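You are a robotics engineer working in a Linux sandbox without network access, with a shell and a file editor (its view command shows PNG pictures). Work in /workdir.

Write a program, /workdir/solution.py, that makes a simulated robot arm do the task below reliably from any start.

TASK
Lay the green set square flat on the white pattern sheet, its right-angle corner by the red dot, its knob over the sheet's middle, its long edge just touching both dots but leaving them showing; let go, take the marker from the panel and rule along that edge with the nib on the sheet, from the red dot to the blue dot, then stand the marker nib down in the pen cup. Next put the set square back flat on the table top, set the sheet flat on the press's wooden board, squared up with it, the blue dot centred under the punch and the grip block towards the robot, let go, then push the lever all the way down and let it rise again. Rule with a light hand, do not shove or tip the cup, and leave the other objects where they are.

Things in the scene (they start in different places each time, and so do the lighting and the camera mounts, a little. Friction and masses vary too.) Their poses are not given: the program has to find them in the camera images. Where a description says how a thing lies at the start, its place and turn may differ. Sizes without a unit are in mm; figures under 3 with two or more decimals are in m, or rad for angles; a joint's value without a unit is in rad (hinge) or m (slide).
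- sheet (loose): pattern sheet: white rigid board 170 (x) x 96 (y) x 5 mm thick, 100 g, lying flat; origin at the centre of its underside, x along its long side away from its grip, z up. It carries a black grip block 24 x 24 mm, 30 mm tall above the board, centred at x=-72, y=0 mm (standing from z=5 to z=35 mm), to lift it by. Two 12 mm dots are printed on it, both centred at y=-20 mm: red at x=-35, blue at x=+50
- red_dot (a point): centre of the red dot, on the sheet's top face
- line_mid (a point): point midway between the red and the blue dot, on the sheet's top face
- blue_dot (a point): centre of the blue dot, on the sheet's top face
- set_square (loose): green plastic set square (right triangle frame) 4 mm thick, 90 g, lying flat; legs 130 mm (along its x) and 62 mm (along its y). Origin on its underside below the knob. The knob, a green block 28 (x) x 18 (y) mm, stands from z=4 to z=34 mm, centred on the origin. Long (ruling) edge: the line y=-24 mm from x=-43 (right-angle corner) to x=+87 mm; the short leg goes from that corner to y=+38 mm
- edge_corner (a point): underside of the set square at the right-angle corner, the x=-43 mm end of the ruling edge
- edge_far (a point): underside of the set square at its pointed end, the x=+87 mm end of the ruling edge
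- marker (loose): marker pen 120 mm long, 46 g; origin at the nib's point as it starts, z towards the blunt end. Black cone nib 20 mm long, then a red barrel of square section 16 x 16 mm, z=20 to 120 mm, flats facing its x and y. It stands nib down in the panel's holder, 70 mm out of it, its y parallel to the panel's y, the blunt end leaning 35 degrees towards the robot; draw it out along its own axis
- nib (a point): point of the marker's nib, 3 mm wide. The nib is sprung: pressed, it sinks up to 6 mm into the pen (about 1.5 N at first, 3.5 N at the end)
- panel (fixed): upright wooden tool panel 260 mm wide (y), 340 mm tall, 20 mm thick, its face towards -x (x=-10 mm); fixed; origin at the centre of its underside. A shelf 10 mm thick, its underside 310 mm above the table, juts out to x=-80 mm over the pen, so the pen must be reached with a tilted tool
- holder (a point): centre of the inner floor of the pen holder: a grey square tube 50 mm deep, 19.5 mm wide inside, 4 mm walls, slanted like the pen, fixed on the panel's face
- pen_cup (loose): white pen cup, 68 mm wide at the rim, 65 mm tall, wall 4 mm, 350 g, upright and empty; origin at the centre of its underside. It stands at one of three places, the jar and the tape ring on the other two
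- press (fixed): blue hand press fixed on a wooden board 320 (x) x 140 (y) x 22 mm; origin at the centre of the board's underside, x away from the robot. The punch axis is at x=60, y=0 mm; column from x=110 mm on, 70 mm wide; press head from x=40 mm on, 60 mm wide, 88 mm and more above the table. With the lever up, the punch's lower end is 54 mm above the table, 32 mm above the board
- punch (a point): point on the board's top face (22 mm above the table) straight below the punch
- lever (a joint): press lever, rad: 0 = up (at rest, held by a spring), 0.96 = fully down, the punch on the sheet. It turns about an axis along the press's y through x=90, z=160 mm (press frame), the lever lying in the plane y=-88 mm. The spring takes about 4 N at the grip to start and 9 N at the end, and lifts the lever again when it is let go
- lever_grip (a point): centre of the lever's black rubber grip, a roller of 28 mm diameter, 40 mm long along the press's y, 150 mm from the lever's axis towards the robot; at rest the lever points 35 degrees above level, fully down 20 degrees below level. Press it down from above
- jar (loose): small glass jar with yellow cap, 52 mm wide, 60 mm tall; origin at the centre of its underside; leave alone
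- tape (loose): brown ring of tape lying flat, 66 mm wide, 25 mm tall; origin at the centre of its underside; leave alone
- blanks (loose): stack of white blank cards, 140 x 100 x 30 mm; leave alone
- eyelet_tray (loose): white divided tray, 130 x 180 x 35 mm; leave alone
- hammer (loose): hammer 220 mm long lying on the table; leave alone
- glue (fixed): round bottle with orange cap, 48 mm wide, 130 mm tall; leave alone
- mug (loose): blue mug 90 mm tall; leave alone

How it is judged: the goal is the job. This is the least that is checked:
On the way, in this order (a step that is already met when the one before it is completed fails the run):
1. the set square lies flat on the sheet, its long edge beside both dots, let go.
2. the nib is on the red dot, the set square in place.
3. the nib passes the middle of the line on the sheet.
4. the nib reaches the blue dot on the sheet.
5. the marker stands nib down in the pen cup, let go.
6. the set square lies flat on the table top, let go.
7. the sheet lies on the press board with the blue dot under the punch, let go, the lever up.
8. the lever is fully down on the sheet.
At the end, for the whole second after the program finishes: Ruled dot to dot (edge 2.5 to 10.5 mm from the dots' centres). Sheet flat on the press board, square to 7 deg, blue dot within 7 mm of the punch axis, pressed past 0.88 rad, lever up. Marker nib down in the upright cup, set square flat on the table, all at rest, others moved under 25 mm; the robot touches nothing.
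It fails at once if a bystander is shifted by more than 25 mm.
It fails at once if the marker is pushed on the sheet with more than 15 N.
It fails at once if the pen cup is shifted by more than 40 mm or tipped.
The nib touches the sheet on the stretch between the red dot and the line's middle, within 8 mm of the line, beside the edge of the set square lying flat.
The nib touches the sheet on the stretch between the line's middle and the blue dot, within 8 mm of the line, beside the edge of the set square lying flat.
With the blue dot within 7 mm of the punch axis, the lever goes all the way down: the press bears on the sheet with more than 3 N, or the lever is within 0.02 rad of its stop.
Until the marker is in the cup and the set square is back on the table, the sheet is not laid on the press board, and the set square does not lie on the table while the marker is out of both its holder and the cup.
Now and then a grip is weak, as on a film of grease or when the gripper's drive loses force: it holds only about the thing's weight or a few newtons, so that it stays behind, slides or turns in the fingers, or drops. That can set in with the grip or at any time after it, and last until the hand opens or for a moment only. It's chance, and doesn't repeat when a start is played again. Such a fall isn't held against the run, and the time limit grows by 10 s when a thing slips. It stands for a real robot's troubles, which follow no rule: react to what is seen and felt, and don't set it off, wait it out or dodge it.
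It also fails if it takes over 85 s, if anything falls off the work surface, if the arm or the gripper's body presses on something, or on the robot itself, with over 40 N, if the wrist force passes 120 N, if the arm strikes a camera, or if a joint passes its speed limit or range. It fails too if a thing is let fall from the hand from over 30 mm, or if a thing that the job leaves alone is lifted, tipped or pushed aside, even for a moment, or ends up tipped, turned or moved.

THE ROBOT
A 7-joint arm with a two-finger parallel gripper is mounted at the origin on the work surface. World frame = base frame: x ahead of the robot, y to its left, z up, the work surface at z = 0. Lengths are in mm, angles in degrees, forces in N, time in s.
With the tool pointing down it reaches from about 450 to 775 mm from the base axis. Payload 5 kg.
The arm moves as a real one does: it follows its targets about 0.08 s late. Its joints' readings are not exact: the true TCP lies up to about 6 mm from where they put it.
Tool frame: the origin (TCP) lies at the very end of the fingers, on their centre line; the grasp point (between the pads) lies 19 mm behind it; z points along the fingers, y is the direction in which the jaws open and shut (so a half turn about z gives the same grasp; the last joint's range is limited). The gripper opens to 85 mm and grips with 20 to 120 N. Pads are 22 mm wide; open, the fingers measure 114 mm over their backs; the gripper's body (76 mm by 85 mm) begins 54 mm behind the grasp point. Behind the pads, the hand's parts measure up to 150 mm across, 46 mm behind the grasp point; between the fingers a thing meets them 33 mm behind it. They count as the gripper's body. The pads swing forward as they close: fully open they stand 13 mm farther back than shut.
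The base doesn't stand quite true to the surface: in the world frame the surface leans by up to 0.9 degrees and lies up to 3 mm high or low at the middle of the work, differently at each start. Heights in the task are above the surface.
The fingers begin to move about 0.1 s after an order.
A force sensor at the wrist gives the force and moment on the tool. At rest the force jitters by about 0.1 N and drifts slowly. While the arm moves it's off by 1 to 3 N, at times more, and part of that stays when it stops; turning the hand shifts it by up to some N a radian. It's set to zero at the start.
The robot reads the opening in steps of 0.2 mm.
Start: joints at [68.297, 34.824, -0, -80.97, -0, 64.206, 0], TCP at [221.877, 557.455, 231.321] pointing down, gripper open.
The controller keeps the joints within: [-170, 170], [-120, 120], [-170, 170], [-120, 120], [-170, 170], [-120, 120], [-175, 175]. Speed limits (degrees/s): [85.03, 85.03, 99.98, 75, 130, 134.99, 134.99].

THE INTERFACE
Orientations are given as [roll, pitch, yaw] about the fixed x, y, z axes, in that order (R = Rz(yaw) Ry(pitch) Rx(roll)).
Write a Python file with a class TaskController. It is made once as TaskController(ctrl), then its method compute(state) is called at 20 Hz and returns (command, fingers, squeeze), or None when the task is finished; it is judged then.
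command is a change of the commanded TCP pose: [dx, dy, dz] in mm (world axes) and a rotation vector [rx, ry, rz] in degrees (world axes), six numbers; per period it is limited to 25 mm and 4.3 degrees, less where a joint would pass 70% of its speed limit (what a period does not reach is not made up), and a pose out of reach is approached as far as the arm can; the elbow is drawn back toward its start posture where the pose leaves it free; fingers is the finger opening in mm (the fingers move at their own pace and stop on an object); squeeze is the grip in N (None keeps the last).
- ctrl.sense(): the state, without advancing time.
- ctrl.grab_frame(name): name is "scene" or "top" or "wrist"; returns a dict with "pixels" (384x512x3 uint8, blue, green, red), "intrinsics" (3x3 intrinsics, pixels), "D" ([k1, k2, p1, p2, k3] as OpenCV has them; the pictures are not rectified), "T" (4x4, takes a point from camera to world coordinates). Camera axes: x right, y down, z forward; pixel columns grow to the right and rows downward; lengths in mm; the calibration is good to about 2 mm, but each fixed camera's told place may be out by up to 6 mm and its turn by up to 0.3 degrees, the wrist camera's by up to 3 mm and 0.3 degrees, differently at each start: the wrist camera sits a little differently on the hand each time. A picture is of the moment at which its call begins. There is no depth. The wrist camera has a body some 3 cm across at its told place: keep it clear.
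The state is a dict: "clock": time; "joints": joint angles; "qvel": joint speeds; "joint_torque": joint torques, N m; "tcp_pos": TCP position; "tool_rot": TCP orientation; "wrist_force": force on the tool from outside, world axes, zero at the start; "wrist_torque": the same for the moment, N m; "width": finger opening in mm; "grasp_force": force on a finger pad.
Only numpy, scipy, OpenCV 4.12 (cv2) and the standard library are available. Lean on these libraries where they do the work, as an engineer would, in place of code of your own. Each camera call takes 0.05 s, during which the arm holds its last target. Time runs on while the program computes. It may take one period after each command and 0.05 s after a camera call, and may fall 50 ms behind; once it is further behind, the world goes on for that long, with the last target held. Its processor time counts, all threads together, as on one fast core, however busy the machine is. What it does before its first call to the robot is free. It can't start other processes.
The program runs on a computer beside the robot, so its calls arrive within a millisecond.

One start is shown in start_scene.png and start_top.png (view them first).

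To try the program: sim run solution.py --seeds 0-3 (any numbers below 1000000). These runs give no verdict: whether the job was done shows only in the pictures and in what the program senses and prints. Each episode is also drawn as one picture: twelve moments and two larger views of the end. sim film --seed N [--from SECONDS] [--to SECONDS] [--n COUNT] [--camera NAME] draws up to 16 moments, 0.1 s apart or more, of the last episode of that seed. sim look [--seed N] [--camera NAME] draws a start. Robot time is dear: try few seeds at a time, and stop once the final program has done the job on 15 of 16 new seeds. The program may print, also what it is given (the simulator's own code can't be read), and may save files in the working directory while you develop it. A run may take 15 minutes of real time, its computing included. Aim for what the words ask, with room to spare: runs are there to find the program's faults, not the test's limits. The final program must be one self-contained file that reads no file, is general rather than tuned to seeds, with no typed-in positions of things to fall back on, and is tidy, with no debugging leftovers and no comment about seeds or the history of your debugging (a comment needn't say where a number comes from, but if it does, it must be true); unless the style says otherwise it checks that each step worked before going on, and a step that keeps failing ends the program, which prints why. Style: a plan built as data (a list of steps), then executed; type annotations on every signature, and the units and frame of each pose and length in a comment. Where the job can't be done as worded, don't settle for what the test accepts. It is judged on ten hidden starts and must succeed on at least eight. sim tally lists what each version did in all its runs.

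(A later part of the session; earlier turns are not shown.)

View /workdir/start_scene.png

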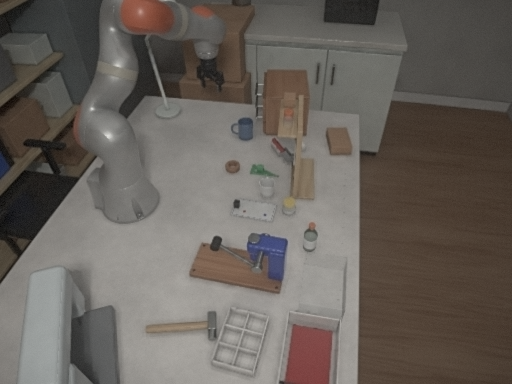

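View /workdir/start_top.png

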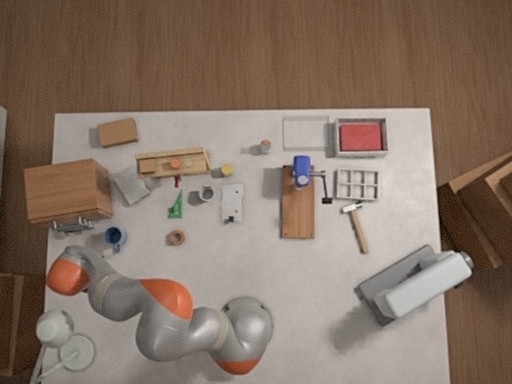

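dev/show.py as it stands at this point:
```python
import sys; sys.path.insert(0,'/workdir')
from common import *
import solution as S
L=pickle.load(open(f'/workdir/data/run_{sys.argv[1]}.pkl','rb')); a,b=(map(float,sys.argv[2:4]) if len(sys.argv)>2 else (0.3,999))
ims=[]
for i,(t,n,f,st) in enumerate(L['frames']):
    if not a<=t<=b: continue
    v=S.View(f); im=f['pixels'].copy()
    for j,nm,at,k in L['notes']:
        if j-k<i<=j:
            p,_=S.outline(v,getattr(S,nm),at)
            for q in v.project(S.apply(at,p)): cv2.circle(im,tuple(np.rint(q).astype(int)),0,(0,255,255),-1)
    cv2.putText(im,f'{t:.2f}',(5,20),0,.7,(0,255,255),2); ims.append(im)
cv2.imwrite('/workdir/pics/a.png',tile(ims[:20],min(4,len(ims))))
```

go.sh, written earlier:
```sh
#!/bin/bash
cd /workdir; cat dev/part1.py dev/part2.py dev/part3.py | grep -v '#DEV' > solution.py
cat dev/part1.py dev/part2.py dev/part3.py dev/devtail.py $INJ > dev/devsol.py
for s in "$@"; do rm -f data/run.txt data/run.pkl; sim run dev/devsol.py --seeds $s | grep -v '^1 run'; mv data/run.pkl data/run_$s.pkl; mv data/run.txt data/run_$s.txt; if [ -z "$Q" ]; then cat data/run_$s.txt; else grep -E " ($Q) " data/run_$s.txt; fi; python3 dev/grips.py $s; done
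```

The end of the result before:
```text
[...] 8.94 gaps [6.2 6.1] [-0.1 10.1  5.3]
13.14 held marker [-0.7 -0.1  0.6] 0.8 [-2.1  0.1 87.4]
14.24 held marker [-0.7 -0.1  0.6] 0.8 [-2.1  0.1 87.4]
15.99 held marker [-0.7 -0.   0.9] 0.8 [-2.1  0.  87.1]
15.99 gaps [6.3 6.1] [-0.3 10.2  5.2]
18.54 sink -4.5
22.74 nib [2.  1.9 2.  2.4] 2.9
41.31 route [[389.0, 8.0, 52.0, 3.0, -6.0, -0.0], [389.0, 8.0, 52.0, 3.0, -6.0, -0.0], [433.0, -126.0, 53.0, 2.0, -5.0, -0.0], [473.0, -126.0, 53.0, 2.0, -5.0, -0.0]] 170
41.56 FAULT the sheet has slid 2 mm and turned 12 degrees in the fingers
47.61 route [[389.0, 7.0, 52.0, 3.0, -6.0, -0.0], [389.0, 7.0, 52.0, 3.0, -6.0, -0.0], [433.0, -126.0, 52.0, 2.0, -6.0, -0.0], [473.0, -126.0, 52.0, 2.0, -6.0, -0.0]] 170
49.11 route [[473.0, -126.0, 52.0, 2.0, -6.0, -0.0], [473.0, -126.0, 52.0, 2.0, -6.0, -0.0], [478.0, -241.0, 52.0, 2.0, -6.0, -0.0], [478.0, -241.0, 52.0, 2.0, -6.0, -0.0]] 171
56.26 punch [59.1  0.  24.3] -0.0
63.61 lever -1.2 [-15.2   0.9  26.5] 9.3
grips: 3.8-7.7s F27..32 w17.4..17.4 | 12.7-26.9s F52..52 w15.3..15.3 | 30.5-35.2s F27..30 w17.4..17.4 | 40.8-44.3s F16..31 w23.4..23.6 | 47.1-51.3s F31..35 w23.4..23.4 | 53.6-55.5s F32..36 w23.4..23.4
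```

```bash
cd /workdir/dev; awk '$1>14 && $1<24' ../data/run_100.txt; awk '$1>22 && $1<25' ../data/run_104.txt; python3 -c "
import pickle,numpy as np
L=pickle.load(open('../data/run_100.pkl','rb'))
print([(round(s[0]['clock'],2),s[0]['wrist_force'].round()) for s in L['states'] if np.linalg.norm(s[0]['wrist_force'])>25])"; python3 show.py 104 15 23; cp ../pics/a.png ../pics/b.png; python3 show.py 100 15 23.9
```

View /workdir/pics/a.png

View /workdir/pics/b.png

```text
14.34 fit HELD_MARKER [595.8 301.2 166.    0.  -34.3   4.6] 15 33
14.34 held marker [-0.3 -0.   0.2] 1.3 [-2.8  0.  87.9]
14.34 step bring the marker to the sheet
16.04 fit HELD_MARKER [428.6 -52.4  68.2  -0.   12.8   2.6] 8 29
16.04 FAULT the held marker is not seen where it should be
16.59 step take the marker
16.59 fit HELD_MARKER [446.6 -51.8  61.   -0.    2.3   2.7] 16 33
16.59 cuppose [487.4 115.9  98.5 -20.   -8.5   0. ] 0 68
17.63 fit HELD_MARKER [490.7 114.7 104.    0.    8.2 -19.9] 10 34
17.63 rim 0.81 [7.5 6.  0. ]
19.93 touch [ 1.3 -0.5 -5.9  0.  -0.   0. ]
21.13 incup [ 23.  -13.5  10. ]
22.43 fit MARKER [465.4 135.6   5.6  -3.8 -33.5 156.9] 85 114
22.43 mgrasp cup [507.7 111.2  78.8 -30.  -33.7   0. ] 18
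23.78 fit MARKER [464.2 133.2   7.1  -2.  -33.6 156.6] 17 45
23.78 FAULT the marker is not seen where it should be
22.06 nib [2.1 2.1 2.1 2.1] 2.8
22.56 fit HELD_MARKER [565.9 -22.4  66.    0.   10.4  -8.1] 13 30
22.56 nibshift [-17.5  -0.1  -7.2]
22.56 FAULT the nib did not stay on the line
23.11 step take the marker
23.11 fit HELD_MARKER [564.1 -22.2  66.2   0.   11.2  -8.1] 12 30
23.11 cuppose [534.2 221.5  98.1  -0.   21.6  -0. ] 0 68
24.54 fit HELD_MARKER [546.2 221.5 107.1  -0.  -19.8   0. ] 21 34
24.54 rim 0.53 [-3.  3.  0.]
[(7.89, array([-17.,  -0.,  45.])), (7.94, array([-18.,  -0.,  47.]))]
```

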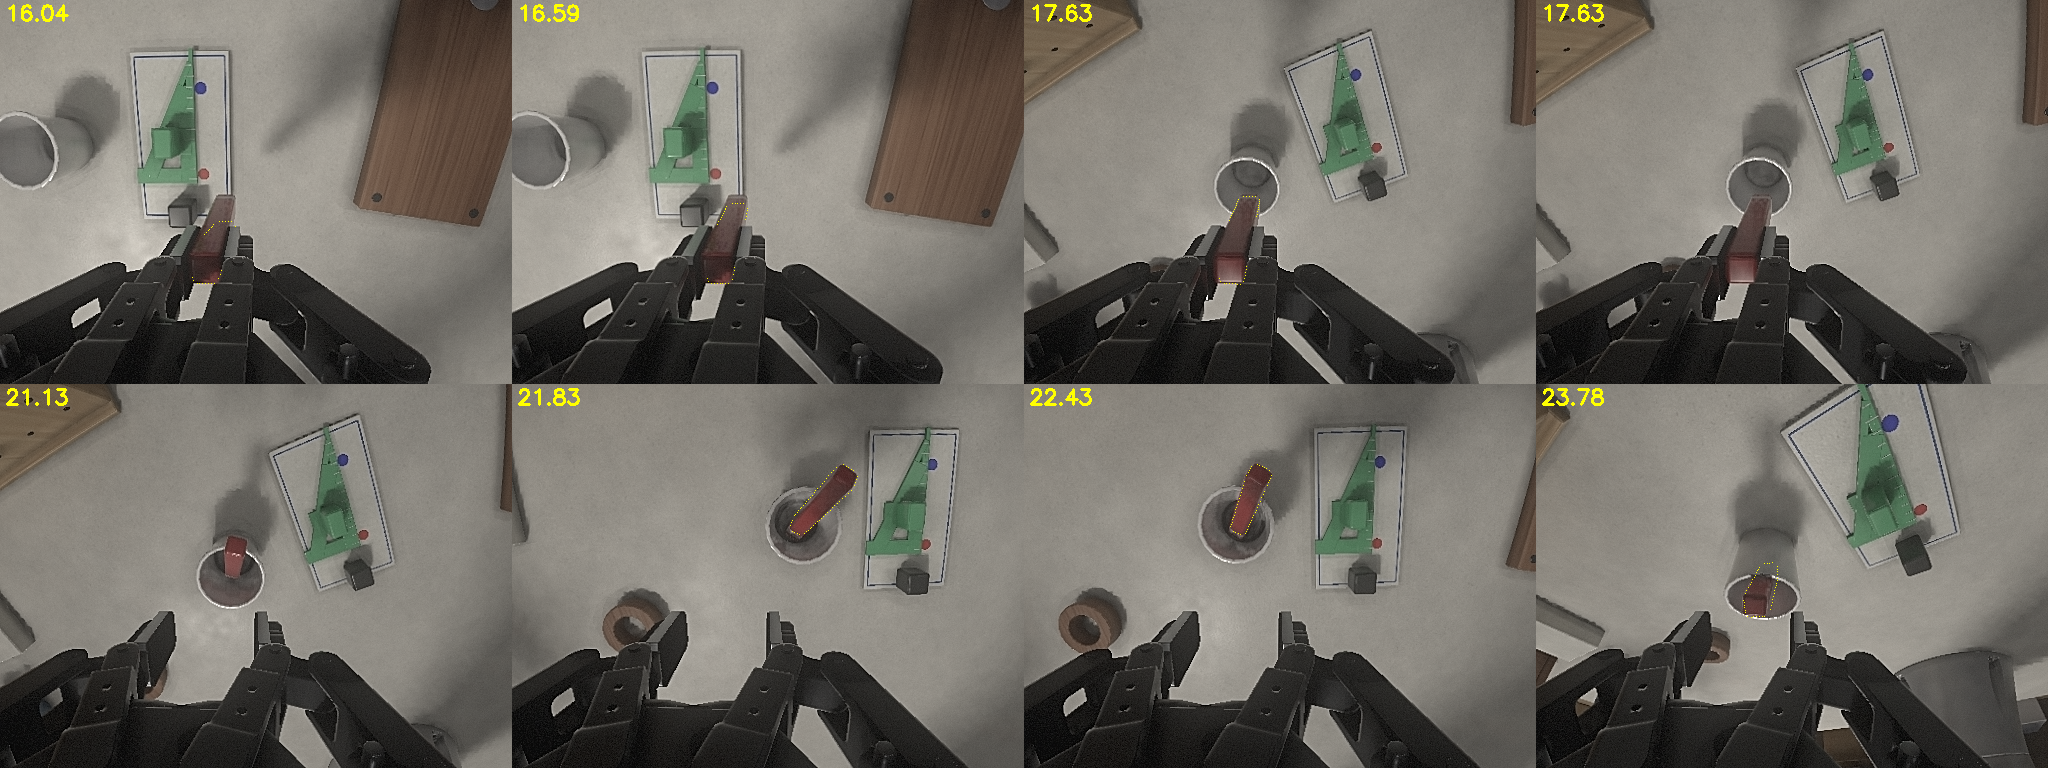

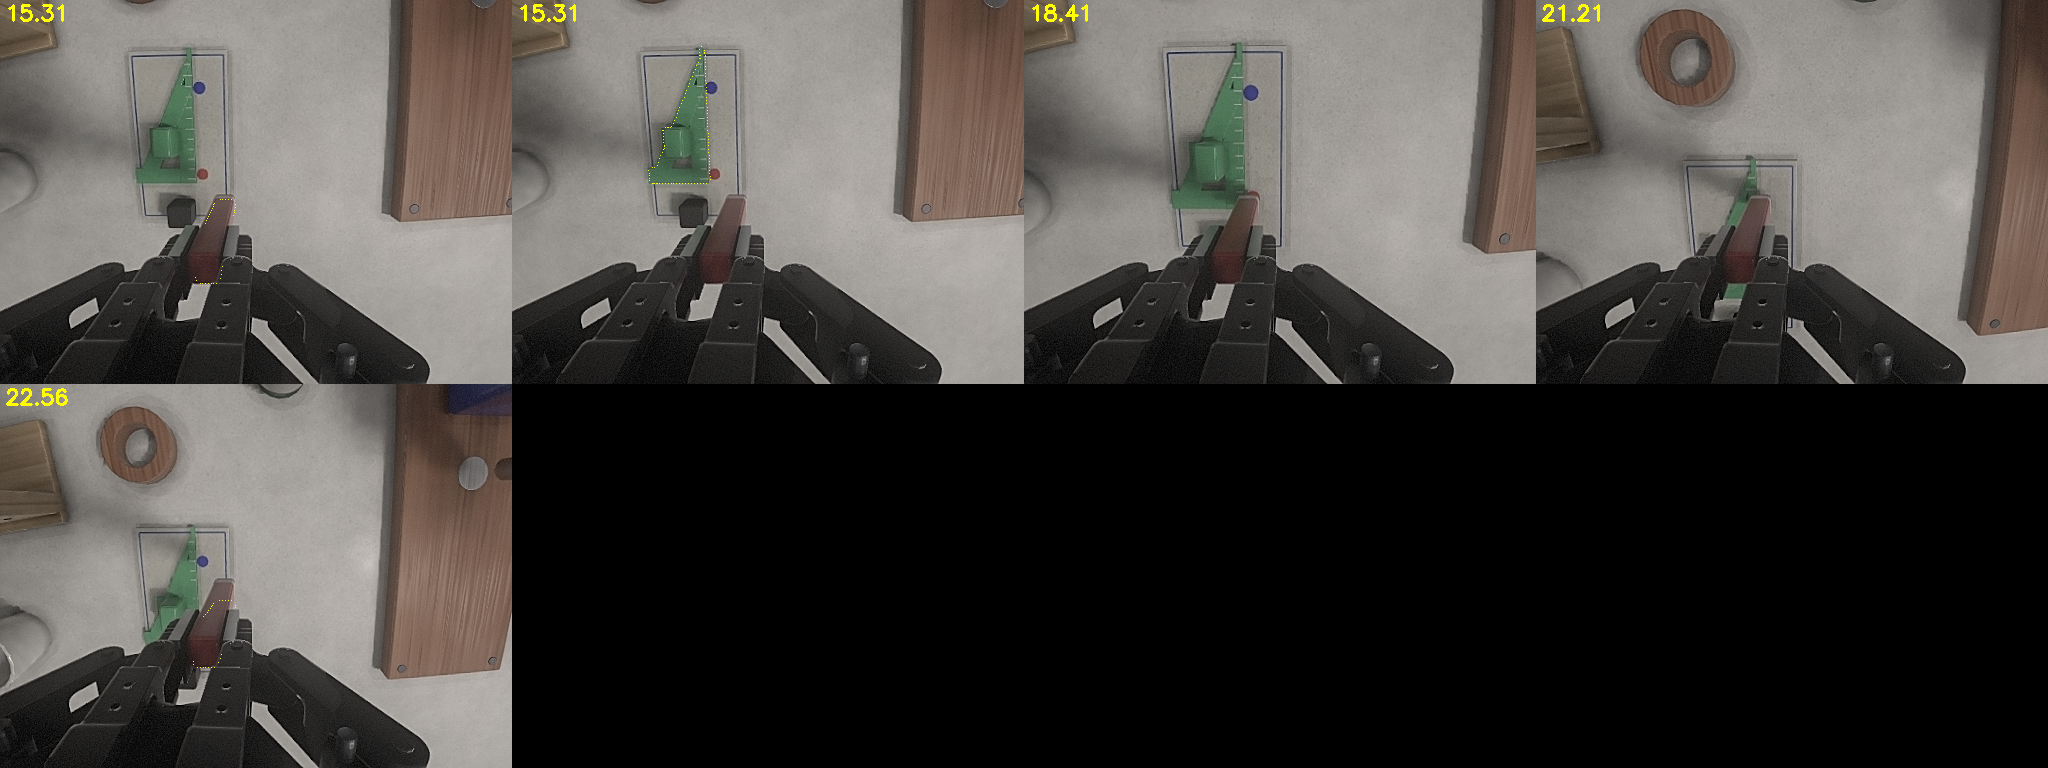

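```bash
cd /workdir && cat dev/go.sh && wc -l dev/part*.py && cat dev/part1.py
```

```bash
cd /workdir && cat dev/part2.py
```

```bash
cd /workdir && head -c 29000 dev/part3.py
```

```bash
cd /workdir && tail -c +29001 dev/part3.py; cat dev/devtail.py dev/ed.py dev/c9.py
```

```text
#!/bin/bash
cd /workdir; cat dev/part1.py dev/part2.py dev/part3.py | grep -v '#DEV' > solution.py
cat dev/part1.py dev/part2.py dev/part3.py dev/devtail.py $INJ > dev/devsol.py
for s in "$@"; do rm -f data/run.txt data/run.pkl; sim run dev/devsol.py --seeds $s | grep -v '^1 run'; mv data/run.pkl data/run_$s.pkl; mv data/run.txt data/run_$s.txt; if [ -z "$Q" ]; then cat data/run_$s.txt; else grep -E " ($Q) " data/run_$s.txt; fi; python3 dev/grips.py $s; done
  524 dev/part1.py
  266 dev/part2.py
  873 dev/part3.py
 1663 total
"""Rule a line along a set square on a pattern sheet, then punch the sheet in a hand press.

Units: mm, degrees, N and s; image positions in pixels.  Everything is in the world (= base)
frame unless a comment names another.  A thing's frame is the one the task text gives it.

  Pose   4x4 matrix that takes a thing's frame to the world (or to the frame named), mm.
  Hand   [x, y, z, yaw, tilt, roll]: the TCP in the world, mm; then, in degrees, the heading of the
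         tool's x, how far the fingers point ahead of straight down, and how far to the left.

The fixed cameras find the things roughly.  The wrist camera then fits their outlines from close
by, lying and held alike, so that its own mounting error cancels.  Heights are found by touch.
The job itself is the list PLAN near the end of the file.
"""
from __future__ import annotations

from contextlib import suppress
from functools import cache
from itertools import product
from typing import Any, Callable, Generator, Iterable, NamedTuple, Optional, Sequence

import cv2
import numpy as np
from scipy.ndimage import map_coordinates, maximum_filter, uniform_filter1d
from scipy.optimize import least_squares
from scipy.spatial.transform import Rotation

Array = np.ndarray
Pose = np.ndarray
Hand = np.ndarray
Command = tuple[Array, float, float]   # TCP step (world, mm and degrees), opening mm, squeeze N
Action = Generator[Command, None, Any]


class Fault(Exception):
    """A step did not work; the text says why."""


# ---------------------------------------------------------------------------------- geometry

def pose(at: Sequence[float] = (0, 0, 0), yaw: float = 0, pitch: float = 0, roll: float = 0) -> Pose:
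    """Pose from an origin (mm) and angles (degrees), both in the parent frame."""
    out = np.eye(4)
    out[:3, :3] = Rotation.from_euler("xyz", [roll, pitch, yaw], degrees=True).as_matrix()
    out[:3, 3] = at
    return out


def apply(frame: Pose, points: Any) -> Array:
    """Points (mm) of a frame in its parent frame."""
    return np.asarray(points, float) @ frame[:3, :3].T + frame[:3, 3]


def within(frame: Pose, other: Pose) -> Pose:
    """The other pose as seen in the first one's frame."""
    return np.linalg.solve(frame, other)


def heading(vector: Array) -> float:
    """Direction of a vector about z, degrees."""
    return float(np.degrees(np.arctan2(vector[1], vector[0])))


def yaw_of(frame: Pose) -> float:
    """Heading of a frame's x axis, degrees."""
    return heading(frame[:, 0])


def pitch_of(frame: Pose) -> float:
    """How far a frame's x axis dips below its parent's x, y plane, degrees."""
    return float(-np.degrees(np.arcsin(np.clip(frame[2, 0], -1, 1))))


def lean_of(frame: Pose) -> float:
    """Angle between a frame's z axis and its parent's, degrees."""
    return float(np.degrees(np.arccos(np.clip(frame[2, 2], -1, 1))))


def wrap(angle: float) -> float:
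    """The same angle between -180 and 180 degrees."""
    return (angle + 180) % 360 - 180


def prism(outline: Any, bottom: float, top: float) -> Array:
    """Corners of an outline in x, y drawn out from one z to another, mm."""
    return np.array([(x, y, z) for x, y in outline for z in (bottom, top)], float)


def block(x: Sequence[float], y: Sequence[float], z: Sequence[float]) -> Array:
    """Corners of a box given by its three ranges, mm."""
    return np.array(list(product(x, y, z)), float)


def ring(radius: float, count: int) -> Array:
    """Points of a circle about the origin in the plane z = 0, mm."""
    angle = np.linspace(0, 2 * np.pi, count, endpoint=False)
    return radius * np.stack([np.cos(angle), np.sin(angle), 0 * angle], -1)


# ------------------------------------------------------------------------------------ things

class Colour(NamedTuple):
    mix: tuple[float, float, float]   # weights of blue, green, red that bring it out; 0 on grey
    hue: float                        # degrees
    spread: float                     # degrees of hue to either side
    saturation: float                 # least, 0 to 1


GREEN = Colour((-0.5, 1, -0.5), 135, 35, 0.14)
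RED = Colour((0.4, -1, 0.6), 357, 12, 0.27)
FAINT_RED = Colour(RED.mix, 0, 13, 0.17)   # a thin red thing seen from afar
BLUE = Colour((1, -0.5, -0.5), 235, 14, 0.22)
YELLOW = Colour((-1, 0.5, 0.5), 54, 11, 0.24)
WOOD = Colour((-0.5, -0.5, 1), 20, 15, 0.17)
PALE_WOOD = Colour((-1, 0.5, 0.5), 31, 14, 0.15)


class Shape(NamedTuple):
    """What a thing looks like.  Parts are convex, given by their corners (mm, its own frame)."""
    colour: Colour
    parts: list[Array]
    covers: list[Array]   # parts in other colours that may hide or blur some of the outline


SQUARE = Shape(GREEN, [prism([(-43, -24), (86, -24), (-43, 37.6)], 0, 4),
                       block((-43, -27), (28, 38), (0, 4)),
                       block((-13, 13), (5, 20), (0, 4)),
                       block((74, 87), (-24, -20), (0, 4)),
                       block((-14, 14), (-9, 9), (4, 34))], [])
BARREL = [(a * x, b * y) for x, y in ((7.9, 6.4), (6.4, 7.9)) for a in (-1, 1) for b in (-1, 1)]
MARKER = Shape(RED, [prism(BARREL, 31, 119.5)], [])   # a pale collar lies between the red and the nib
# In the fingers the barrel's side is seen so aslant that it only mirrors its surroundings.
HELD_BARREL = [(x, side * y) for x, y in ((7.9, 6.4), (6.4, 7.9), (-7, 5)) for side in (-1, 1)]
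HELD_MARKER = Shape(FAINT_RED, [prism(HELD_BARREL, 31, 119.5)],
                    [block((-7, 11), (side * 8.5, side * 15), (84, 119)) for side in (-1, 1)])
HOLSTERED = Shape(RED, [prism(BARREL, 50, 119.5)], [block((-14, 14), (-12, 12), (40, 54))])
PANEL = Shape(PALE_WOOD, [block((-10, 10), (-130, 130), (12, 150)), block((-20, 70), (-130, 130), (0, 12))],
              [block((-15, 15), (-150, 150), (140, 170))])   # its foot and its lower part
BOARD = Shape(WOOD, [block((-159.5, 159.5), (-69.5, 69.5), (0, 21.5))],
              [block((35, 170), (-40, 40), (22, 195))])

RED_DOT = np.array([-35.0, -20, 5])    # mm, sheet frame
BLUE_DOT = np.array([50.0, -20, 5])    # mm, sheet frame
BORDER_Y = 44.0                        # the blue line printed along each long side, mm, sheet frame
GRIP_X = -72.0                         # middle of the grip block, mm, sheet frame
CUP_HEIGHT, CUP_DEPTH = 65.0, 59.0     # mm


# ------------------------------------------------------------------------------------ vision

class Slack(NamedTuple):
    """How far the guess of a pose may be out, in the thing's own frame."""
    shift: tuple[float, float, float]               # along x, y, z, mm
    turn: tuple[float, float, float]                # about x, y, z, degrees
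    pivot: tuple[float, float, float] = (0, 0, 0)   # of the turn, mm


ROUGH = Slack((15, 15, 6), (0.5, 0.5, 7))
KNOWN = Slack((4, 4, 3), (0.5, 0.5, 2))


class View:
    """One picture with its calibration."""

    def __init__(self, frame: dict[str, Any]) -> None:
        self.image = np.asarray(frame["pixels"], np.float32)
        self.matrix = np.asarray(frame["intrinsics"], float)
        self.distortion = np.asarray(frame["D"], float)
        self.camera: Pose = np.asarray(frame["T"], float)
        sample = self.image[::6, ::6].reshape(-1, 3)
        pale = sample[(sample.min(1) > 60) & (np.ptp(sample, axis=1) < 0.2 * sample.max(1))]
        if len(pale):
            white = np.median(pale / pale.mean(1, keepdims=True), 0)
            self.image = cv2.transform(self.image, np.diag(1 / white))
        self.grey = cv2.cvtColor(self.image, cv2.COLOR_BGR2GRAY)

    def project(self, points: Array) -> Array:
        """Pixels of world points (mm); points far outside the view stay outside the picture."""
        local = (points - self.camera[:3, 3]) @ self.camera[:3, :3]
        flat = np.clip(local[..., :2] / np.maximum(local[..., 2:], 1), -1.6, 1.6)
        r2 = (flat ** 2).sum(-1, keepdims=True)
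        k1, k2, _, _, k3 = self.distortion
        return flat * (1 + r2 * (k1 + r2 * (k2 + r2 * k3))) * self.matrix.diagonal()[:2] + self.matrix[:2, 2]

    def rays(self, pixels: Array) -> Array:
        """Unit directions in the world of the rays through pixels."""
        flat = cv2.undistortPoints(np.asarray(pixels, float).reshape(-1, 1, 2), self.matrix, self.distortion)
        rays = np.c_[flat[:, 0], np.ones(len(flat))] @ self.camera[:3, :3].T
        return rays / np.linalg.norm(rays, axis=1, keepdims=True)

    def at_height(self, pixels: Array, z: float) -> Array:
        """World points (mm) where the rays through pixels meet the level z (mm)."""
        rays = self.rays(pixels)
        return self.camera[:3, 3] + rays * (z - self.camera[2, 3]) / rays[:, 2:]

    def tint(self, colour: Colour) -> Array:
        """How strongly each pixel shows a colour."""
        return cv2.transform(self.image, np.array([colour.mix]))

    def mask(self, colour: Colour) -> Array:
        """1 on the pixels of a colour."""
        hue, saturation, value = cv2.split(cv2.cvtColor(self.image, cv2.COLOR_BGR2HSV))
        off = np.abs(hue - colour.hue)
        return ((np.minimum(off, 360 - off) < colour.spread) & (saturation > colour.saturation)
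                & (saturation * value > 11)).astype(np.uint8)

    def blobs(self, colour: Colour, least: int = 8) -> list[Array]:
        """The pixels of each patch of a colour, the most striking first."""
        tint = self.tint(colour)
        count, labels, stats, _ = cv2.connectedComponentsWithStats(self.mask(colour))
        found = [np.argwhere(labels[y:y + h, x:x + w] == i)[:, ::-1] + (x, y)
                 for i, (x, y, w, h, area) in enumerate(stats) if i and area >= least]
        return sorted(found, key=lambda blob: -tint[blob[:, 1], blob[:, 0]].sum())


def read(image: Array, pixels: Array) -> Array:
    """Values of an image between its pixels; NaN outside it."""
    return map_coordinates(image, [pixels[..., 1], pixels[..., 0]], order=1, cval=np.nan)


def paint(view: View, parts: Iterable[Array], at: Pose) -> Array:
    """1 on the pixels that convex parts (mm, thing's frame) cover when the thing is at a pose."""
    canvas = np.zeros(view.grey.shape, np.uint8)
    for part in parts:
        corners = np.rint(view.project(apply(at, part)) * 16).astype(np.int32)
        cv2.fillConvexPoly(canvas, cv2.convexHull(corners), 1, shift=4)
    return canvas


def best_overlap(views: Sequence[View], shape: Shape, poses: Sequence[Pose], favour: float = 0) -> Pose:
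    """The one of some world poses at which a shape best covers the pixels of its colour.

    favour: a head start for the first pose, as a share of the pixels that it covers.
    """
    scores = np.zeros(len(poses))
    for view in views:
        worth = np.where(view.mask(shape.colour), 1, np.where(view.grey > 50, -1, -0.3)).astype(np.float32)
        for index, at in enumerate(poses):
            canvas = paint(view, shape.parts, at)
            scores[index] += (cv2.mean(worth, canvas)[0] + favour * (index == 0)) * cv2.countNonZero(canvas)
    return poses[int(scores.argmax())]


def outline(view: View, shape: Shape, at: Pose) -> tuple[Array, Array]:
    """Points along a shape's outline (mm, its own frame) and the outward normals in the picture."""
    points, normals = [], []
    for part in shape.parts:
        pixels = view.project(apply(at, part))
        hull = cv2.convexHull(pixels.astype(np.float32), returnPoints=False).ravel()
        for a, b in zip(hull, np.roll(hull, -1)):
            along = pixels[b] - pixels[a]
            length = max(float(np.linalg.norm(along)), 1e-6)
            count = min(int(length / 3), 40)
            points.append(part[a] + np.outer((np.arange(count) + 1) / (count + 1), part[b] - part[a]))
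            normals.append(np.tile([along[1] / length, -along[0] / length], (count, 1)))
    points, normals = np.concatenate(points), np.concatenate(normals)
    beyond = view.project(apply(at, points)) + 2.5 * normals
    free = read(paint(view, shape.parts + shape.covers, at).astype(np.float32), beyond) < 0.2
    return points[free], normals[free]


def find_edges(view: View, tint: Array, pixels: Array, normals: Array, reach: float) -> tuple[Array, Array]:
    """Where a tint ends along each normal, within reach (pixels), and whether it clearly does.

    Colour is blurred in these pictures and brightness is sharp, so both take part.
    """
    def across(profiles: Array, quarters: int) -> tuple[Array, Array]:
        return tuple(np.roll(profiles, shift, 1)[:, 10:-10] for shift in (quarters, -quarters))

    offsets = np.arange(-reach - 2.5, reach + 2.51, 0.25)
    lines = pixels[:, None] + offsets[:, None] * normals[:, None]
    tints, greys = read(tint, lines), read(view.grey, lines)
    inside, outside = across(tints, 10)
    fall = np.nan_to_num(np.subtract(*across(tints, 3))).clip(0) * (outside < 0.55 * inside)
    rise = -np.nan_to_num(np.subtract(*across(greys, 3)))
    score = fall ** 2 * (np.maximum(rise, -0.3 * rise).clip(max=50) + 15)
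    best = score.argmax(1)
    clear = (fall[np.arange(len(best)), best] > 2.5) & (best > 0) & (best < score.shape[1] - 1)
    return pixels + offsets[best + 10, None] * normals, clear


def adjust(guess: Pose, slack: Slack, misfit: Callable[[Pose], Array]) -> Pose:
    """The pose near a guess with the least misfit (pixels)."""
    def moved(x: Array) -> Pose:
        change = np.eye(4)
        change[:3, :3] = cv2.Rodrigues(np.radians(x[3:] * slack.turn))[0]
        change[:3, 3] = x[:3] * slack.shift + slack.pivot - change[:3, :3] @ slack.pivot
        return guess @ change

    return moved(least_squares(lambda x: np.r_[misfit(moved(x)), x], np.zeros(6), method="lm",
                               ftol=1e-4, max_nfev=100).x)


def soften(error: Array, scale: float) -> Array:
    """Errors whose squares grow only slowly beyond a scale, so that outliers count little."""
    return np.sign(error) * scale * np.sqrt(np.log1p((error / scale) ** 2))


def fit(views: Sequence[View], shape: Shape, guess: Pose, slack: Slack, share: float = 0.55) -> Optional[Pose]:
    """World pose at which at least a share of a shape's outline lies on edges in the views, or None."""
    tints = [cv2.GaussianBlur(view.tint(shape.colour).clip(0), (3, 3), 0) for view in views]
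    distance = np.linalg.norm(apply(guess, slack.pivot) - views[0].camera[:3, 3])
    widest = np.clip(2.2 * max(slack.shift) * views[0].matrix[0, 0] / distance, 10, 40)   # pixels
    at = guess
    for reach in np.geomspace(widest, 3, 4).round():
        matches, sought = [], 0
        for view, tint in zip(views, tints):
            points, normals = outline(view, shape, at)
            edges, clear = find_edges(view, tint, view.project(apply(at, points)), normals, reach)
            matches.append((view, points[clear], normals[clear], edges[clear]))
            sought += np.count_nonzero(np.isfinite(read(view.grey, edges)))

        def misfit(trial: Pose) -> Array:
            gaps = [((view.project(apply(trial, points)) - edges) * normals).sum(1)
                    for view, points, normals, edges in matches]
            return soften(np.concatenate(gaps), reach / 4)

        at = adjust(guess, slack, misfit)
    agreeing = np.count_nonzero(np.abs(misfit(at)) < 0.9)
    note("fit", views, shape, at, agreeing, sought)  #DEV
    return at if agreeing >= max(10, share * sought) else None


def spots(view: View, colour: Colour, size: float) -> list[Array]:
    """Centres of the round spots of a colour and a diameter (pixels), the clearest first."""
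    tint = view.tint(colour)
    smooth = cv2.GaussianBlur(tint, (0, 0), max(size / 4, 0.8))
    radius = int(round(0.5 * size + 3.5))
    circle = cv2.circle(np.zeros((2 * radius + 1,) * 2, np.uint8), (radius, radius), radius, 1)
    strength = smooth - cv2.dilate(cv2.blur(tint, (3, 3)), circle).clip(0)
    peaks = np.argwhere((smooth == maximum_filter(smooth, radius)) & (strength > 8))
    found = []
    for row, column in sorted(peaks, key=lambda peak: -strength[tuple(peak)])[:30]:
        patch = tint[max(row - radius, 0):row + radius + 1, max(column - radius, 0):column + radius + 1]
        if patch.shape == circle.shape:
            moments = cv2.moments((patch / smooth[row, column] - 0.4).clip(0, 0.4))
            centre = np.array([moments["m10"], moments["m01"]]) / moments["m00"]
            found.append(centre + (column - radius, row - radius))
    return found


def find_border(view: View, sheet: Pose, reach: float) -> tuple[Array, Array, Array]:
    """Points (mm, sheet frame) of the printed border's long sides, their normals and where they are seen.

    reach: how far from where a world pose of the sheet has them they are sought, pixels.
    """
    points = np.array([(x, side * BORDER_Y, 5) for x in np.linspace(-70, 74, 19) for side in (-1, 1)])
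    pixels = view.project(apply(sheet, points))
    normals = (view.project(apply(sheet, points + (1, 0, 0))) - pixels)[:, ::-1] * (1, -1)
    normals /= np.linalg.norm(normals, axis=1, keepdims=True) + 1e-9
    offsets = np.arange(-reach - 3, reach + 3.01, 0.25)
    greys = uniform_filter1d(np.nan_to_num(read(view.grey, pixels[:, None] + offsets[:, None] * normals[:, None])), 7)
    beside = np.minimum(greys[:, :-24], greys[:, 24:])
    depth = (beside - greys[:, 12:-12]) / (beside + 30)
    clear = depth.max(1) > 0.2
    return points[clear], normals[clear], (pixels + offsets[depth.argmax(1) + 12, None] * normals)[clear]


def fit_sheet(view: View, guess: Pose, slack: Slack) -> Optional[Pose]:
    """World pose of the sheet near a guess, from its dots and border; None if they are not there.

    The border can stand in for the blue dot, which may be out of the picture or behind the press.
    """
    dots, seen = [], []
    for dot, colour in ((RED_DOT, RED), (BLUE_DOT, BLUE)):
        point = apply(guess, dot)
        scale = view.matrix[0, 0] / ((point - view.camera[:3, 3]) @ view.camera[:3, 2])   # pixels per mm
        near = [pixel for pixel in spots(view, colour, 12 * scale)
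                if np.linalg.norm(pixel - view.project(point)) < (20 + 2 * max(slack.shift)) * scale]
        if near:
            dots.append(dot)
            seen.append(near[0])
        elif colour is RED:
            note("nodots", view, guess)  #DEV
            return None

    def dot_gaps(trial: Pose) -> Array:
        return (view.project(apply(trial, dots)) - seen).ravel()

    def misfit(trial: Pose) -> Array:
        gaps = ((view.project(apply(trial, points)) - found) * normals).sum(1)
        return np.r_[4 * dot_gaps(trial), soften(gaps, reach / 4)]

    at = adjust(guess, slack, lambda trial: 4 * dot_gaps(trial))
    for reach in (16, 4):
        points, normals, found = find_border(view, at, reach)
        at = adjust(guess, slack, misfit)
    note("dots", view, at, np.r_[dot_gaps(at), len(points), np.abs(misfit(at)).mean()])  #DEV
    on_border = np.count_nonzero(np.abs(misfit(at)[2 * len(dots):]) < 0.9)
    return at if np.abs(dot_gaps(at)).max() < 2 and on_border >= (6 if len(dots) == 2 else 11) else None


def rim_score(view: View, centres: Array) -> Array:
    """How much each world point (mm) looks like the middle of the cup's pale rim."""
    def around(radius: float) -> Array:
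        return read(shade, view.project(centres[:, None] + ring(radius, 24)))

    shade = np.log(view.grey + 10)
    pixel = np.linalg.norm(centres[0] - view.camera[:3, 3]) / view.matrix[0, 0]   # mm
    rim, inner, outer = around(32), around(30 - 1.5 * pixel), around(34 + 1.2 * pixel)
    evidence = (rim - inner).clip(-0.15, 0.15) + 0.5 * (rim - outer).clip(-0.15, 0.1)
    return np.nan_to_num(evidence).mean(1) / 0.2


def grid(centre: Sequence[float], reach: float, step: float) -> Array:
    """Points of a level square grid about a centre, all in mm."""
    ticks = np.arange(-reach, reach + step / 2, step)
    return np.stack(np.meshgrid(ticks, ticks, [0.0]), -1).reshape(-1, 3) + centre


def in_reach(points: Array) -> Array:
    """Whether world points (mm) lie in the stretch of table in front that the arm can work on."""
    radius = np.hypot(points[..., 0], points[..., 1])
    return (radius > 260) & (radius < 830) & (points[..., 0] > 0.55 * radius)


def patches(view: View, colour: Colour, z: float) -> list[Array]:
    """World points (mm) of each patch of a colour within reach, taken to be at height z (mm)."""
    found = (view.at_height(blob, z) for blob in view.blobs(colour))
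    return [patch for patch in found if in_reach(patch).mean() > 0.6]


def clutter(top: View, points: Array) -> Array:
    """From 0 to 1, how much there is besides the set square on the table around world points (mm)."""
    contrast = cv2.morphologyEx(cv2.blur(top.grey, (2, 2)), cv2.MORPH_GRADIENT, np.ones((3, 3))) / (top.grey + 10)
    marked = (contrast > 0.13) & (cv2.dilate(top.mask(GREEN), np.ones((7, 7))) == 0)
    return np.nan_to_num(read(cv2.blur(marked.astype(np.float32), (7, 7)), top.project(points)), nan=1)


def spot_square(view: View) -> Pose:
    """Rough world pose of the set square lying anywhere in a view."""
    found = patches(view, GREEN, 6)
    if not found:
        raise Fault("the set square is not in sight")
    middle = np.r_[found[0].mean(0)[:2], 0]
    turns = [pose(middle, yaw) @ pose((-3, 3, 0)) for yaw in range(-180, 180, 8)]
    rough = best_overlap([view], SQUARE, turns)
    fitted = fit([view], SQUARE, rough, ROUGH)
    return rough if fitted is None else fitted


def spot_sheet(view: View) -> Pose:
    """Rough world pose of the sheet lying anywhere in a view: two dots and the dark grip block."""
    def specks(image: Array) -> Array:
        return cv2.GaussianBlur(image, (0, 0), blur) - cv2.GaussianBlur(image, (0, 0), 3 * blur)

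    blur = max(1.0, 3 * view.matrix[0, 0] / view.camera[2, 3])   # pixels
    redness, blueness = specks(view.tint(WOOD)), specks(view.tint(BLUE))
    reds = view.at_height(np.argwhere((redness == maximum_filter(redness, 5)) & (redness > 1))[:, ::-1], 5)
    reds = reds[in_reach(reds)]
    if not len(reds):
        raise Fault("the sheet is not in sight")
    yaws = np.arange(-90, 90, 2)
    blank = [(8, -28, 5), (-35, 20, 5), (8, 20, 5), (60, 20, 5)]   # mm, sheet frame
    marks = np.array([RED_DOT, BLUE_DOT, (GRIP_X, 0, 25), *blank]) - RED_DOT
    pixels = view.project(reds[:, None, None] + np.array([apply(pose(yaw=yaw), marks) for yaw in yaws]))
    red, blue, grip, *paper = np.moveaxis(pixels, 2, 0)
    white = read(view.grey, np.array(paper)).mean(0) + 1
    score = (read(redness, red).clip(0, 4) * read(blueness, blue).clip(0, 4)
             * (1 - read(view.grey, blue) / white).clip(0.02, 0.15)
             * (0.85 - read(view.grey, grip) / white).clip(0.03, 0.35)
             * (np.abs(read(view.tint(WOOD), np.array(paper))).max(0) < 0.1 * white))
    score = np.nan_to_num(score)
    place, turn = np.unravel_index(score.argmax(), score.shape)
    note("sheet", np.sort(score.max(1))[-2:])  #DEV
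    return pose(reds[place], yaws[turn]) @ pose(-RED_DOT)


def spot_press(top: View) -> Pose:
    """Rough world pose of the press: the wooden board that lies under the blue head."""
    heads, boards = patches(top, BLUE, 150), patches(top, WOOD, 22)
    boards = [board for board in boards if len(board) > 500]
    if not heads or not boards:
        raise Fault("the press is not in sight")
    head = heads[0].mean(0)
    board = min(boards, key=lambda patch: np.linalg.norm(patch.mean(0) - head))
    middle, (width, height), yaw = cv2.minAreaRect(board[:, :2].astype(np.float32))
    yaw = (yaw + (90 if width < height else 0) + 90) % 180 - 90
    rough = pose((*middle, 0), yaw)
    fitted = fit([top], BOARD, rough, Slack((20, 20, 1), (0.2, 0.2, 8)))
    return rough if fitted is None else fitted


def spot_marker(one: View, other: View, lowest: float) -> Array:
    """Middle (world, mm) of the red barrel: where two views agree on a red patch above a height (mm)."""
    best, best_size = None, 0.0
    for a, b in product(one.blobs(FAINT_RED)[:25], other.blobs(FAINT_RED)[:25]):
        starts = np.array([one.camera[:3, 3], other.camera[:3, 3]])
        rays = np.r_[one.rays(a.mean(0)), other.rays(b.mean(0))]
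        ranges = np.linalg.lstsq(rays.T * (1, -1), starts[1] - starts[0], rcond=None)[0]
        ends = starts + ranges[:, None] * rays
        areas = (ranges / (one.matrix[0, 0], other.matrix[0, 0])) ** 2 * (len(a), len(b))   # mm^2
        if (np.linalg.norm(ends[0] - ends[1]) < 35 and in_reach(ends[1]) and lowest < ends[1, 2] < 300
                and best_size < areas.min() and areas.max() < 4000):
            best, best_size = ends.mean(0), areas.min()
    if best is None:
        raise Fault("the marker is not in sight")
    return best


def spot_cup(top: View, scene: View, press: Pose, marker: Array) -> list[Array]:
    """Where the middle of the cup's rim may be (world, mm), the likeliest place first.

    The rim is a pale ring about a darker, colourless inside.  It is sought from the press to the
    far side of the panel, whose middle the marker (world, mm) shows.
    """
    places = grid((0, 0, CUP_HEIGHT), 830, 5)
    places = places[in_reach(places) & (places[:, 1] > press[1, 3] + 90) & (places[:, 1] < marker[1] + 170)]
    blue, green, red = cv2.split(top.image)
    colourful = cv2.dilate(cv2.blur(np.abs(red - green) + np.abs(blue - green), (3, 3)), np.ones((9, 9)))
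    uneven = cv2.blur(np.abs(top.grey - cv2.blur(top.grey, (7, 7))) / (top.grey + 10), (17, 17))
    pixels = top.project(places)
    places = places[(read(colourful, pixels) < 22) & (read(uneven, pixels) > 0.035)]
    scores = rim_score(top, places)
    rivals = []
    while len(places) and len(rivals) < 5:
        place = places[scores.argmax()]
        rivals.append((scores.max() + rim_score(scene, grid(place, 24, 3)).max(), place))
        apart = np.linalg.norm(places - place, axis=1) > 40
        places, scores = places[apart], scores[apart]
    note("cup", rivals)  #DEV
    if not rivals:
        raise Fault("the pen cup is not in sight")
    return [place for _, place in sorted(rivals, key=lambda rival: -rival[0])]
```

```text

# --------------------------------------------------------------------------------- clearance

WRIST_BACK = 299.4                          # from the TCP back to the wrist centre, mm
SHOULDER = np.array([0, 0, 360.0])          # mm
UPPER_ARM, FOREARM = 420.0, 400.0           # mm
WRIST_SPAN = (411.0, 795.0)                 # shoulder to wrist, elbow bent and stretched, mm
MOST_TWIST = 115.0                          # of the hand's heading from the arm's, degrees
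CAMERA = np.array([67.0, 20.5, -143.0])     # wrist camera, mm, tool frame
MARGIN = 20.0                               # room wanted around the hand, mm


class Obstacle(NamedTuple):
    """A box, widened all round in its x and y by a radius."""
    centre: Pose
    half: tuple[float, float, float]   # mm, its own frame
    radius: float = 0.0                # mm


def post(at: Array, radius: float, height: float) -> Obstacle:
    """An upright cylinder standing on the table, mm."""
    return Obstacle(pose((at[0], at[1], 0)), (0, 0, height), radius)


def hand_at(point: Sequence[float], yaw: float = 0, tilt: float = 0) -> Hand:
    """A hand without roll, or a change of one, from a world point (mm) and angles (degrees)."""
    return np.array([*point, yaw, tilt, 0], float)


def hand_of(tool: Pose) -> Hand:
    """The hand that has the tool at a world pose."""
    return np.r_[tool[:3, 3], yaw_of(tool), -pitch_of(tool), heading(-tool[2, [2, 1]])]


def tool_axes(hands: Array) -> Array:
    """Rotation matrices from the tool frame to the world for one hand or many."""
    return Rotation.from_euler("ZYX", hands[..., 3:] * (1, -1, 1) + (0, 0, 180), degrees=True).as_matrix()


def raised(hand: Hand, height: float) -> Hand:
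    """The hand moved up by a height, mm."""
    return hand + hand_at((0, 0, height))


def backed(hand: Hand, distance: float) -> Hand:
    """The hand, or each of many, moved back along its fingers by a distance, mm."""
    return np.concatenate([hand[..., :3] - distance * tool_axes(hand)[..., 2], hand[..., 3:]], -1)


def wrist_of(hands: Array) -> Array:
    """The wrist centre as seen from the shoulder, mm, world axes."""
    return hands[..., :3] - WRIST_BACK * tool_axes(hands)[..., 2] - SHOULDER


def hand_balls(opening: float) -> Array:
    """Balls [x, y, z, radius] (mm, tool frame) that stand for the hand at an opening (mm)."""
    finger = [(opening / 2 + 6, -10, 11), (opening / 2 + 9, -30, 12), (opening / 2 + 17, -55, 19),
              (opening / 4 + 37, -72, 18), (47, -95, 19)]
    stem = [(-105, 40), (-140, 43), (-185, 48), (-230, 55), (-290, 70)]
    return np.array([(0, side * y, z, radius) for y, z, radius in finger for side in (-1, 1)]
                    + [(0, 0, z, radius) for z, radius in stem] + [(*CAMERA, 20)])


def crowding(hands: Array, balls: Array, obstacles: Iterable[Obstacle]) -> Array:
    """For each hand, the summed squares (mm^2) of the room it lacks to obstacles and its reach."""
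    centres = hands[:, None, :3] + balls[:, :3] @ tool_axes(hands).transpose(0, 2, 1)
    wrist = wrist_of(hands)
    span = np.linalg.norm(wrist, axis=-1)
    lack = (4 * np.maximum(WRIST_SPAN[0] + 8 - span, span - WRIST_SPAN[1] + 8).clip(0)) ** 2
    lack += (10 * (np.abs(hands[:, 3] - np.degrees(np.arctan2(wrist[:, 1], wrist[:, 0]))) - MOST_TWIST).clip(0)) ** 2
    for obstacle in obstacles:
        out = np.abs((centres - obstacle.centre[:3, 3]) @ obstacle.centre[:3, :3]) - obstacle.half
        x, y, z = np.moveaxis(out, -1, 0)
        side = np.hypot(x.clip(0), y.clip(0)) + np.maximum(x, y).clip(max=0) - obstacle.radius
        gap = np.hypot(side.clip(0), z.clip(0)) + np.maximum(side, z).clip(max=0) - balls[:, 3]
        lack += (MARGIN - gap.min(1)).clip(0) ** 2
    return lack


def route(start: Hand, goal: Hand, balls: Array, obstacles: Sequence[Obstacle], rise: bool = True) -> list[Hand]:
    """Waypoints to a goal: straight, or drawn towards the robot and, if it may rise, raised to keep clear."""
    def via(hand: Hand, level: float, inward: float) -> Hand:
        return np.r_[hand[0] - inward, hand[1], max(hand[2], level), hand[3:]]

    def legs(path: Array) -> Array:
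        return np.linalg.norm(np.diff(path, axis=0) * (1, 1, 1, 3, 4, 4), axis=1)

    high = max(start[2], goal[2])
    paths = [np.array([start, via(start, level, first), via(goal, level, last), goal])
             for level in ((0, high, high + 35, high + 70, high + 110) if rise else (0,))
             for first in (0, 40, 90) for last in (0, 40, 90)]
    if abs(goal[3] - start[3]) > 35:   # a wide turn may be easier with the hand upright
        upright = min(start[4], goal[4], 0)
        paths += [np.array([a, b, (*b[:4], upright, 0), (*c[:4], upright, 0), c, d]) for a, b, c, d in paths]
    best, best_cost = paths[0], np.inf
    for path in sorted(paths, key=lambda trial: legs(trial).sum()):
        cost = legs(path).sum()
        if cost >= best_cost:
            break
        hands = np.concatenate([np.linspace(a, b, int(length / 12) + 1)
                                for a, b, length in zip(path, path[1:], legs(path))])
        lack = crowding(hands, balls, obstacles)
        cost += lack.max() + 0.3 * lack.sum()
        if cost < best_cost:
            best, best_cost = path, cost
            worst = lack.max()  #DEV
    note("route", best, worst)  #DEV
    return list(best[1:])


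# ------------------------------------------------------------------------------------ motion

PERIOD = 0.05                                      # s
JOINT_RATES = 0.52 * np.array([85, 85, 100, 75, 130, 135, 135])   # degrees/s
TURN_RATE = 78.0                                   # of the tool, degrees/s
KNOCK = 25.0                                       # a force that stops a free move, N


def jacobian(joints: Array) -> Array:
    """TCP shift (mm) and turn (degrees), world axes, per degree of each joint at some angles (degrees)."""
    frame, point, axes, pivots = np.eye(3), np.zeros(3), [], []
    for angle, axis, link in zip(np.radians(joints), np.eye(3)[[2, 1, 2, 1, 2, 1, 2]] * np.c_[[1, 1, 1, -1, 1, 1, 1]],
                                 (SHOULDER[2], 0, UPPER_ARM, 0, FOREARM, 0, WRIST_BACK)):
        axes.append(frame @ axis)
        pivots.append(point)
        frame = frame @ cv2.Rodrigues(angle * axis)[0]
        point = point + link * frame[:, 2]
    return np.c_[np.radians(np.cross(axes, point - np.array(pivots))), axes].T


def change_between(start: Hand, end: Hand) -> Array:
    """Shift (mm) and rotation vector (degrees), world axes, from one hand to another."""
    turn = Rotation.from_matrix(tool_axes(end) @ tool_axes(start).T).as_rotvec(degrees=True)
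    return np.r_[end[:3] - start[:3], turn]


def trajectory(waypoints: Sequence[Hand], speed: float) -> Array:
    """One hand per period through waypoints at a speed (mm/s), eased at its ends and corners."""
    hands = np.array(waypoints)
    change = np.diff(hands, axis=0)
    spans = np.maximum(np.linalg.norm(change[:, :3], axis=1) / speed, np.linalg.norm(change[:, 3:], axis=1) / TURN_RATE)
    times = np.r_[0, np.cumsum(spans + 1e-9)]
    ticks = np.linspace(0, times[-1], int(np.ceil(times[-1] / PERIOD)) + 1)
    steady = np.stack([np.interp(ticks, times, column) for column in hands.T], -1)
    return uniform_filter1d(np.pad(steady, ((2, 2), (0, 0)), "edge"), 5, axis=0, mode="nearest")


class Arm:
    """Moves of the arm and the fingers; each yields one command per period."""

    def __init__(self, state: dict[str, Any]) -> None:
        self.state = state
        self.target: Hand = self.hand
        self.opening = 85.0   # mm
        self.squeeze = 40.0   # N
        self.grip_width: Optional[float] = None   # mm, while something is held

    @property
    def tool(self) -> Pose:
        roll, pitch, yaw = self.state["tool_rot"]
        return pose(self.state["tcp_pos"], yaw, pitch, roll)

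    @property
    def hand(self) -> Hand:
        return hand_of(self.tool)

    @property
    def force(self) -> Array:
        """On the tool, N, world axes."""
        return np.asarray(self.state["wrist_force"], float)

    def step(self, hand: Hand) -> Action:
        """One period's move to a hand."""
        command, self.target = change_between(self.target, hand), hand
        yield command, self.opening, self.squeeze
        if self.grip_width is not None and self.state["width"] < self.grip_width - 5:
            self.grip_width = None
            raise Fault("it slipped out of the fingers")

    def pace(self, start: Hand, end: Hand) -> float:
        """The share of the way between two hands that the joints can go in one period."""
        ahead = np.asarray(self.state["joints"]) + 0.1 * np.asarray(self.state["qvel"])
        turns = np.linalg.lstsq(jacobian(ahead), change_between(start, end), rcond=None)[0]
        return 1 / np.clip((np.abs(turns) / JOINT_RATES).max() / PERIOD, 1, 12)

    def rest(self, periods: int) -> Action:
        """Hold still; returns the mean force (N) of the later half of the time."""
        forces = []
        for _ in range(periods):
            yield from self.step(self.target)
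            forces.append(self.force)
        return np.mean(forces[periods // 2:], axis=0)

    def move(self, *waypoints: Hand, speed: float = 330, knock: float = KNOCK, wary: bool = False) -> Action:
        """Through waypoints at up to a speed (mm/s); backs off from what pushes back by a force (N).

        A wary move stops as soon as the pads' force jumps.  Returns whether it got to its end.
        """
        hands = np.pad(trajectory([self.target, *waypoints], speed), ((0, 2), (0, 0)), "edge")
        before, pads, passed, progress = self.force, self.state["grasp_force"], [self.target] * 3, 0.0
        while progress < len(hands) - 1:
            progress += self.pace(hands[int(progress)], hands[int(progress) + 1])
            yield from self.step(np.array([np.interp(progress, range(len(hands)), column) for column in hands.T]))
            if np.linalg.norm(self.force - before) > knock and np.linalg.norm(self.force) > knock:
                for earlier in passed[-3:-10:-1]:
                    yield from self.step(earlier)
                raise Fault("the hand ran into something")
            if wary and abs(self.state["grasp_force"] - pads) > 0.3 * self.squeeze:
                yield from self.rest(3)
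                return False
            passed.append(self.target)
        return True

    def make_up(self) -> Action:
        """In free air: go the rest of the way, should the robot have cut a command short."""
        if np.abs(self.hand - self.target).max() < 1:
            return
        yield from self.rest(3)
        note("makeup", self.hand - self.target, self.state["joints"])  #DEV
        goal, self.target = self.target, self.hand
        yield from self.move(goal, speed=150)
        if np.abs(self.hand - goal).max() > 3:
            self.target = self.hand
            raise Fault("the arm does not get there")

    def feel(self, end: Hand, speed: float, force: float, periods: int = 1, free: Optional[float] = None) -> Action:
        """Towards an end at a speed (mm/s) until a force (N) pushes up for some periods.

        The force counts from a free reading (N), or else from the last moments' readings.
        Returns whether it was felt; the hand is then left where that was.
        """
        felt = [self.force[2]] * periods
        count = int(np.linalg.norm((end - self.target)[:3]) / (speed * PERIOD)) + 2
        for hand in np.linspace(self.target, end, count)[1:]:
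            yield from self.step(hand)
            felt.append(self.force[2])
            push = np.array(felt[-periods:]) - (np.median(felt[-periods - 14:-periods]) if free is None else free)
            if push.min() > force or push[-1] > force + 4:
                if free is None:
                    yield from self.step(raised(self.target, self.hand[2] - self.target[2]))
                return True
        return False

    def feel_down(self, depth: float, speed: float, force: float, periods: int = 1) -> Action:
        """Feel straight down by up to a depth, mm."""
        return (yield from self.feel(raised(self.target, -depth), speed, force, periods))

    def close(self, width: float, squeeze: float) -> Action:
        """Grip, with a squeeze (N), a thing that should be of a width (mm)."""
        self.opening, self.squeeze = 0.0, squeeze
        widths = []
        while len(widths) < 6 or (np.ptp(widths[-3:]) > 0.3 and len(widths) < 40):
            yield from self.step(self.target)
            widths.append(self.state["width"])
        if abs(widths[-1] - width) > 3.5:
            raise Fault(f"the fingers stopped at {widths[-1]:.0f} mm, not at {width:.0f} mm")
        self.grip_width = width

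    def open(self, opening: float) -> Action:
        """Bring the fingers to an opening (mm)."""
        self.opening, self.grip_width = opening, None
        for _ in range(30):
            if abs(self.state["width"] - opening) < 4:
                break
            yield from self.step(self.target)
```

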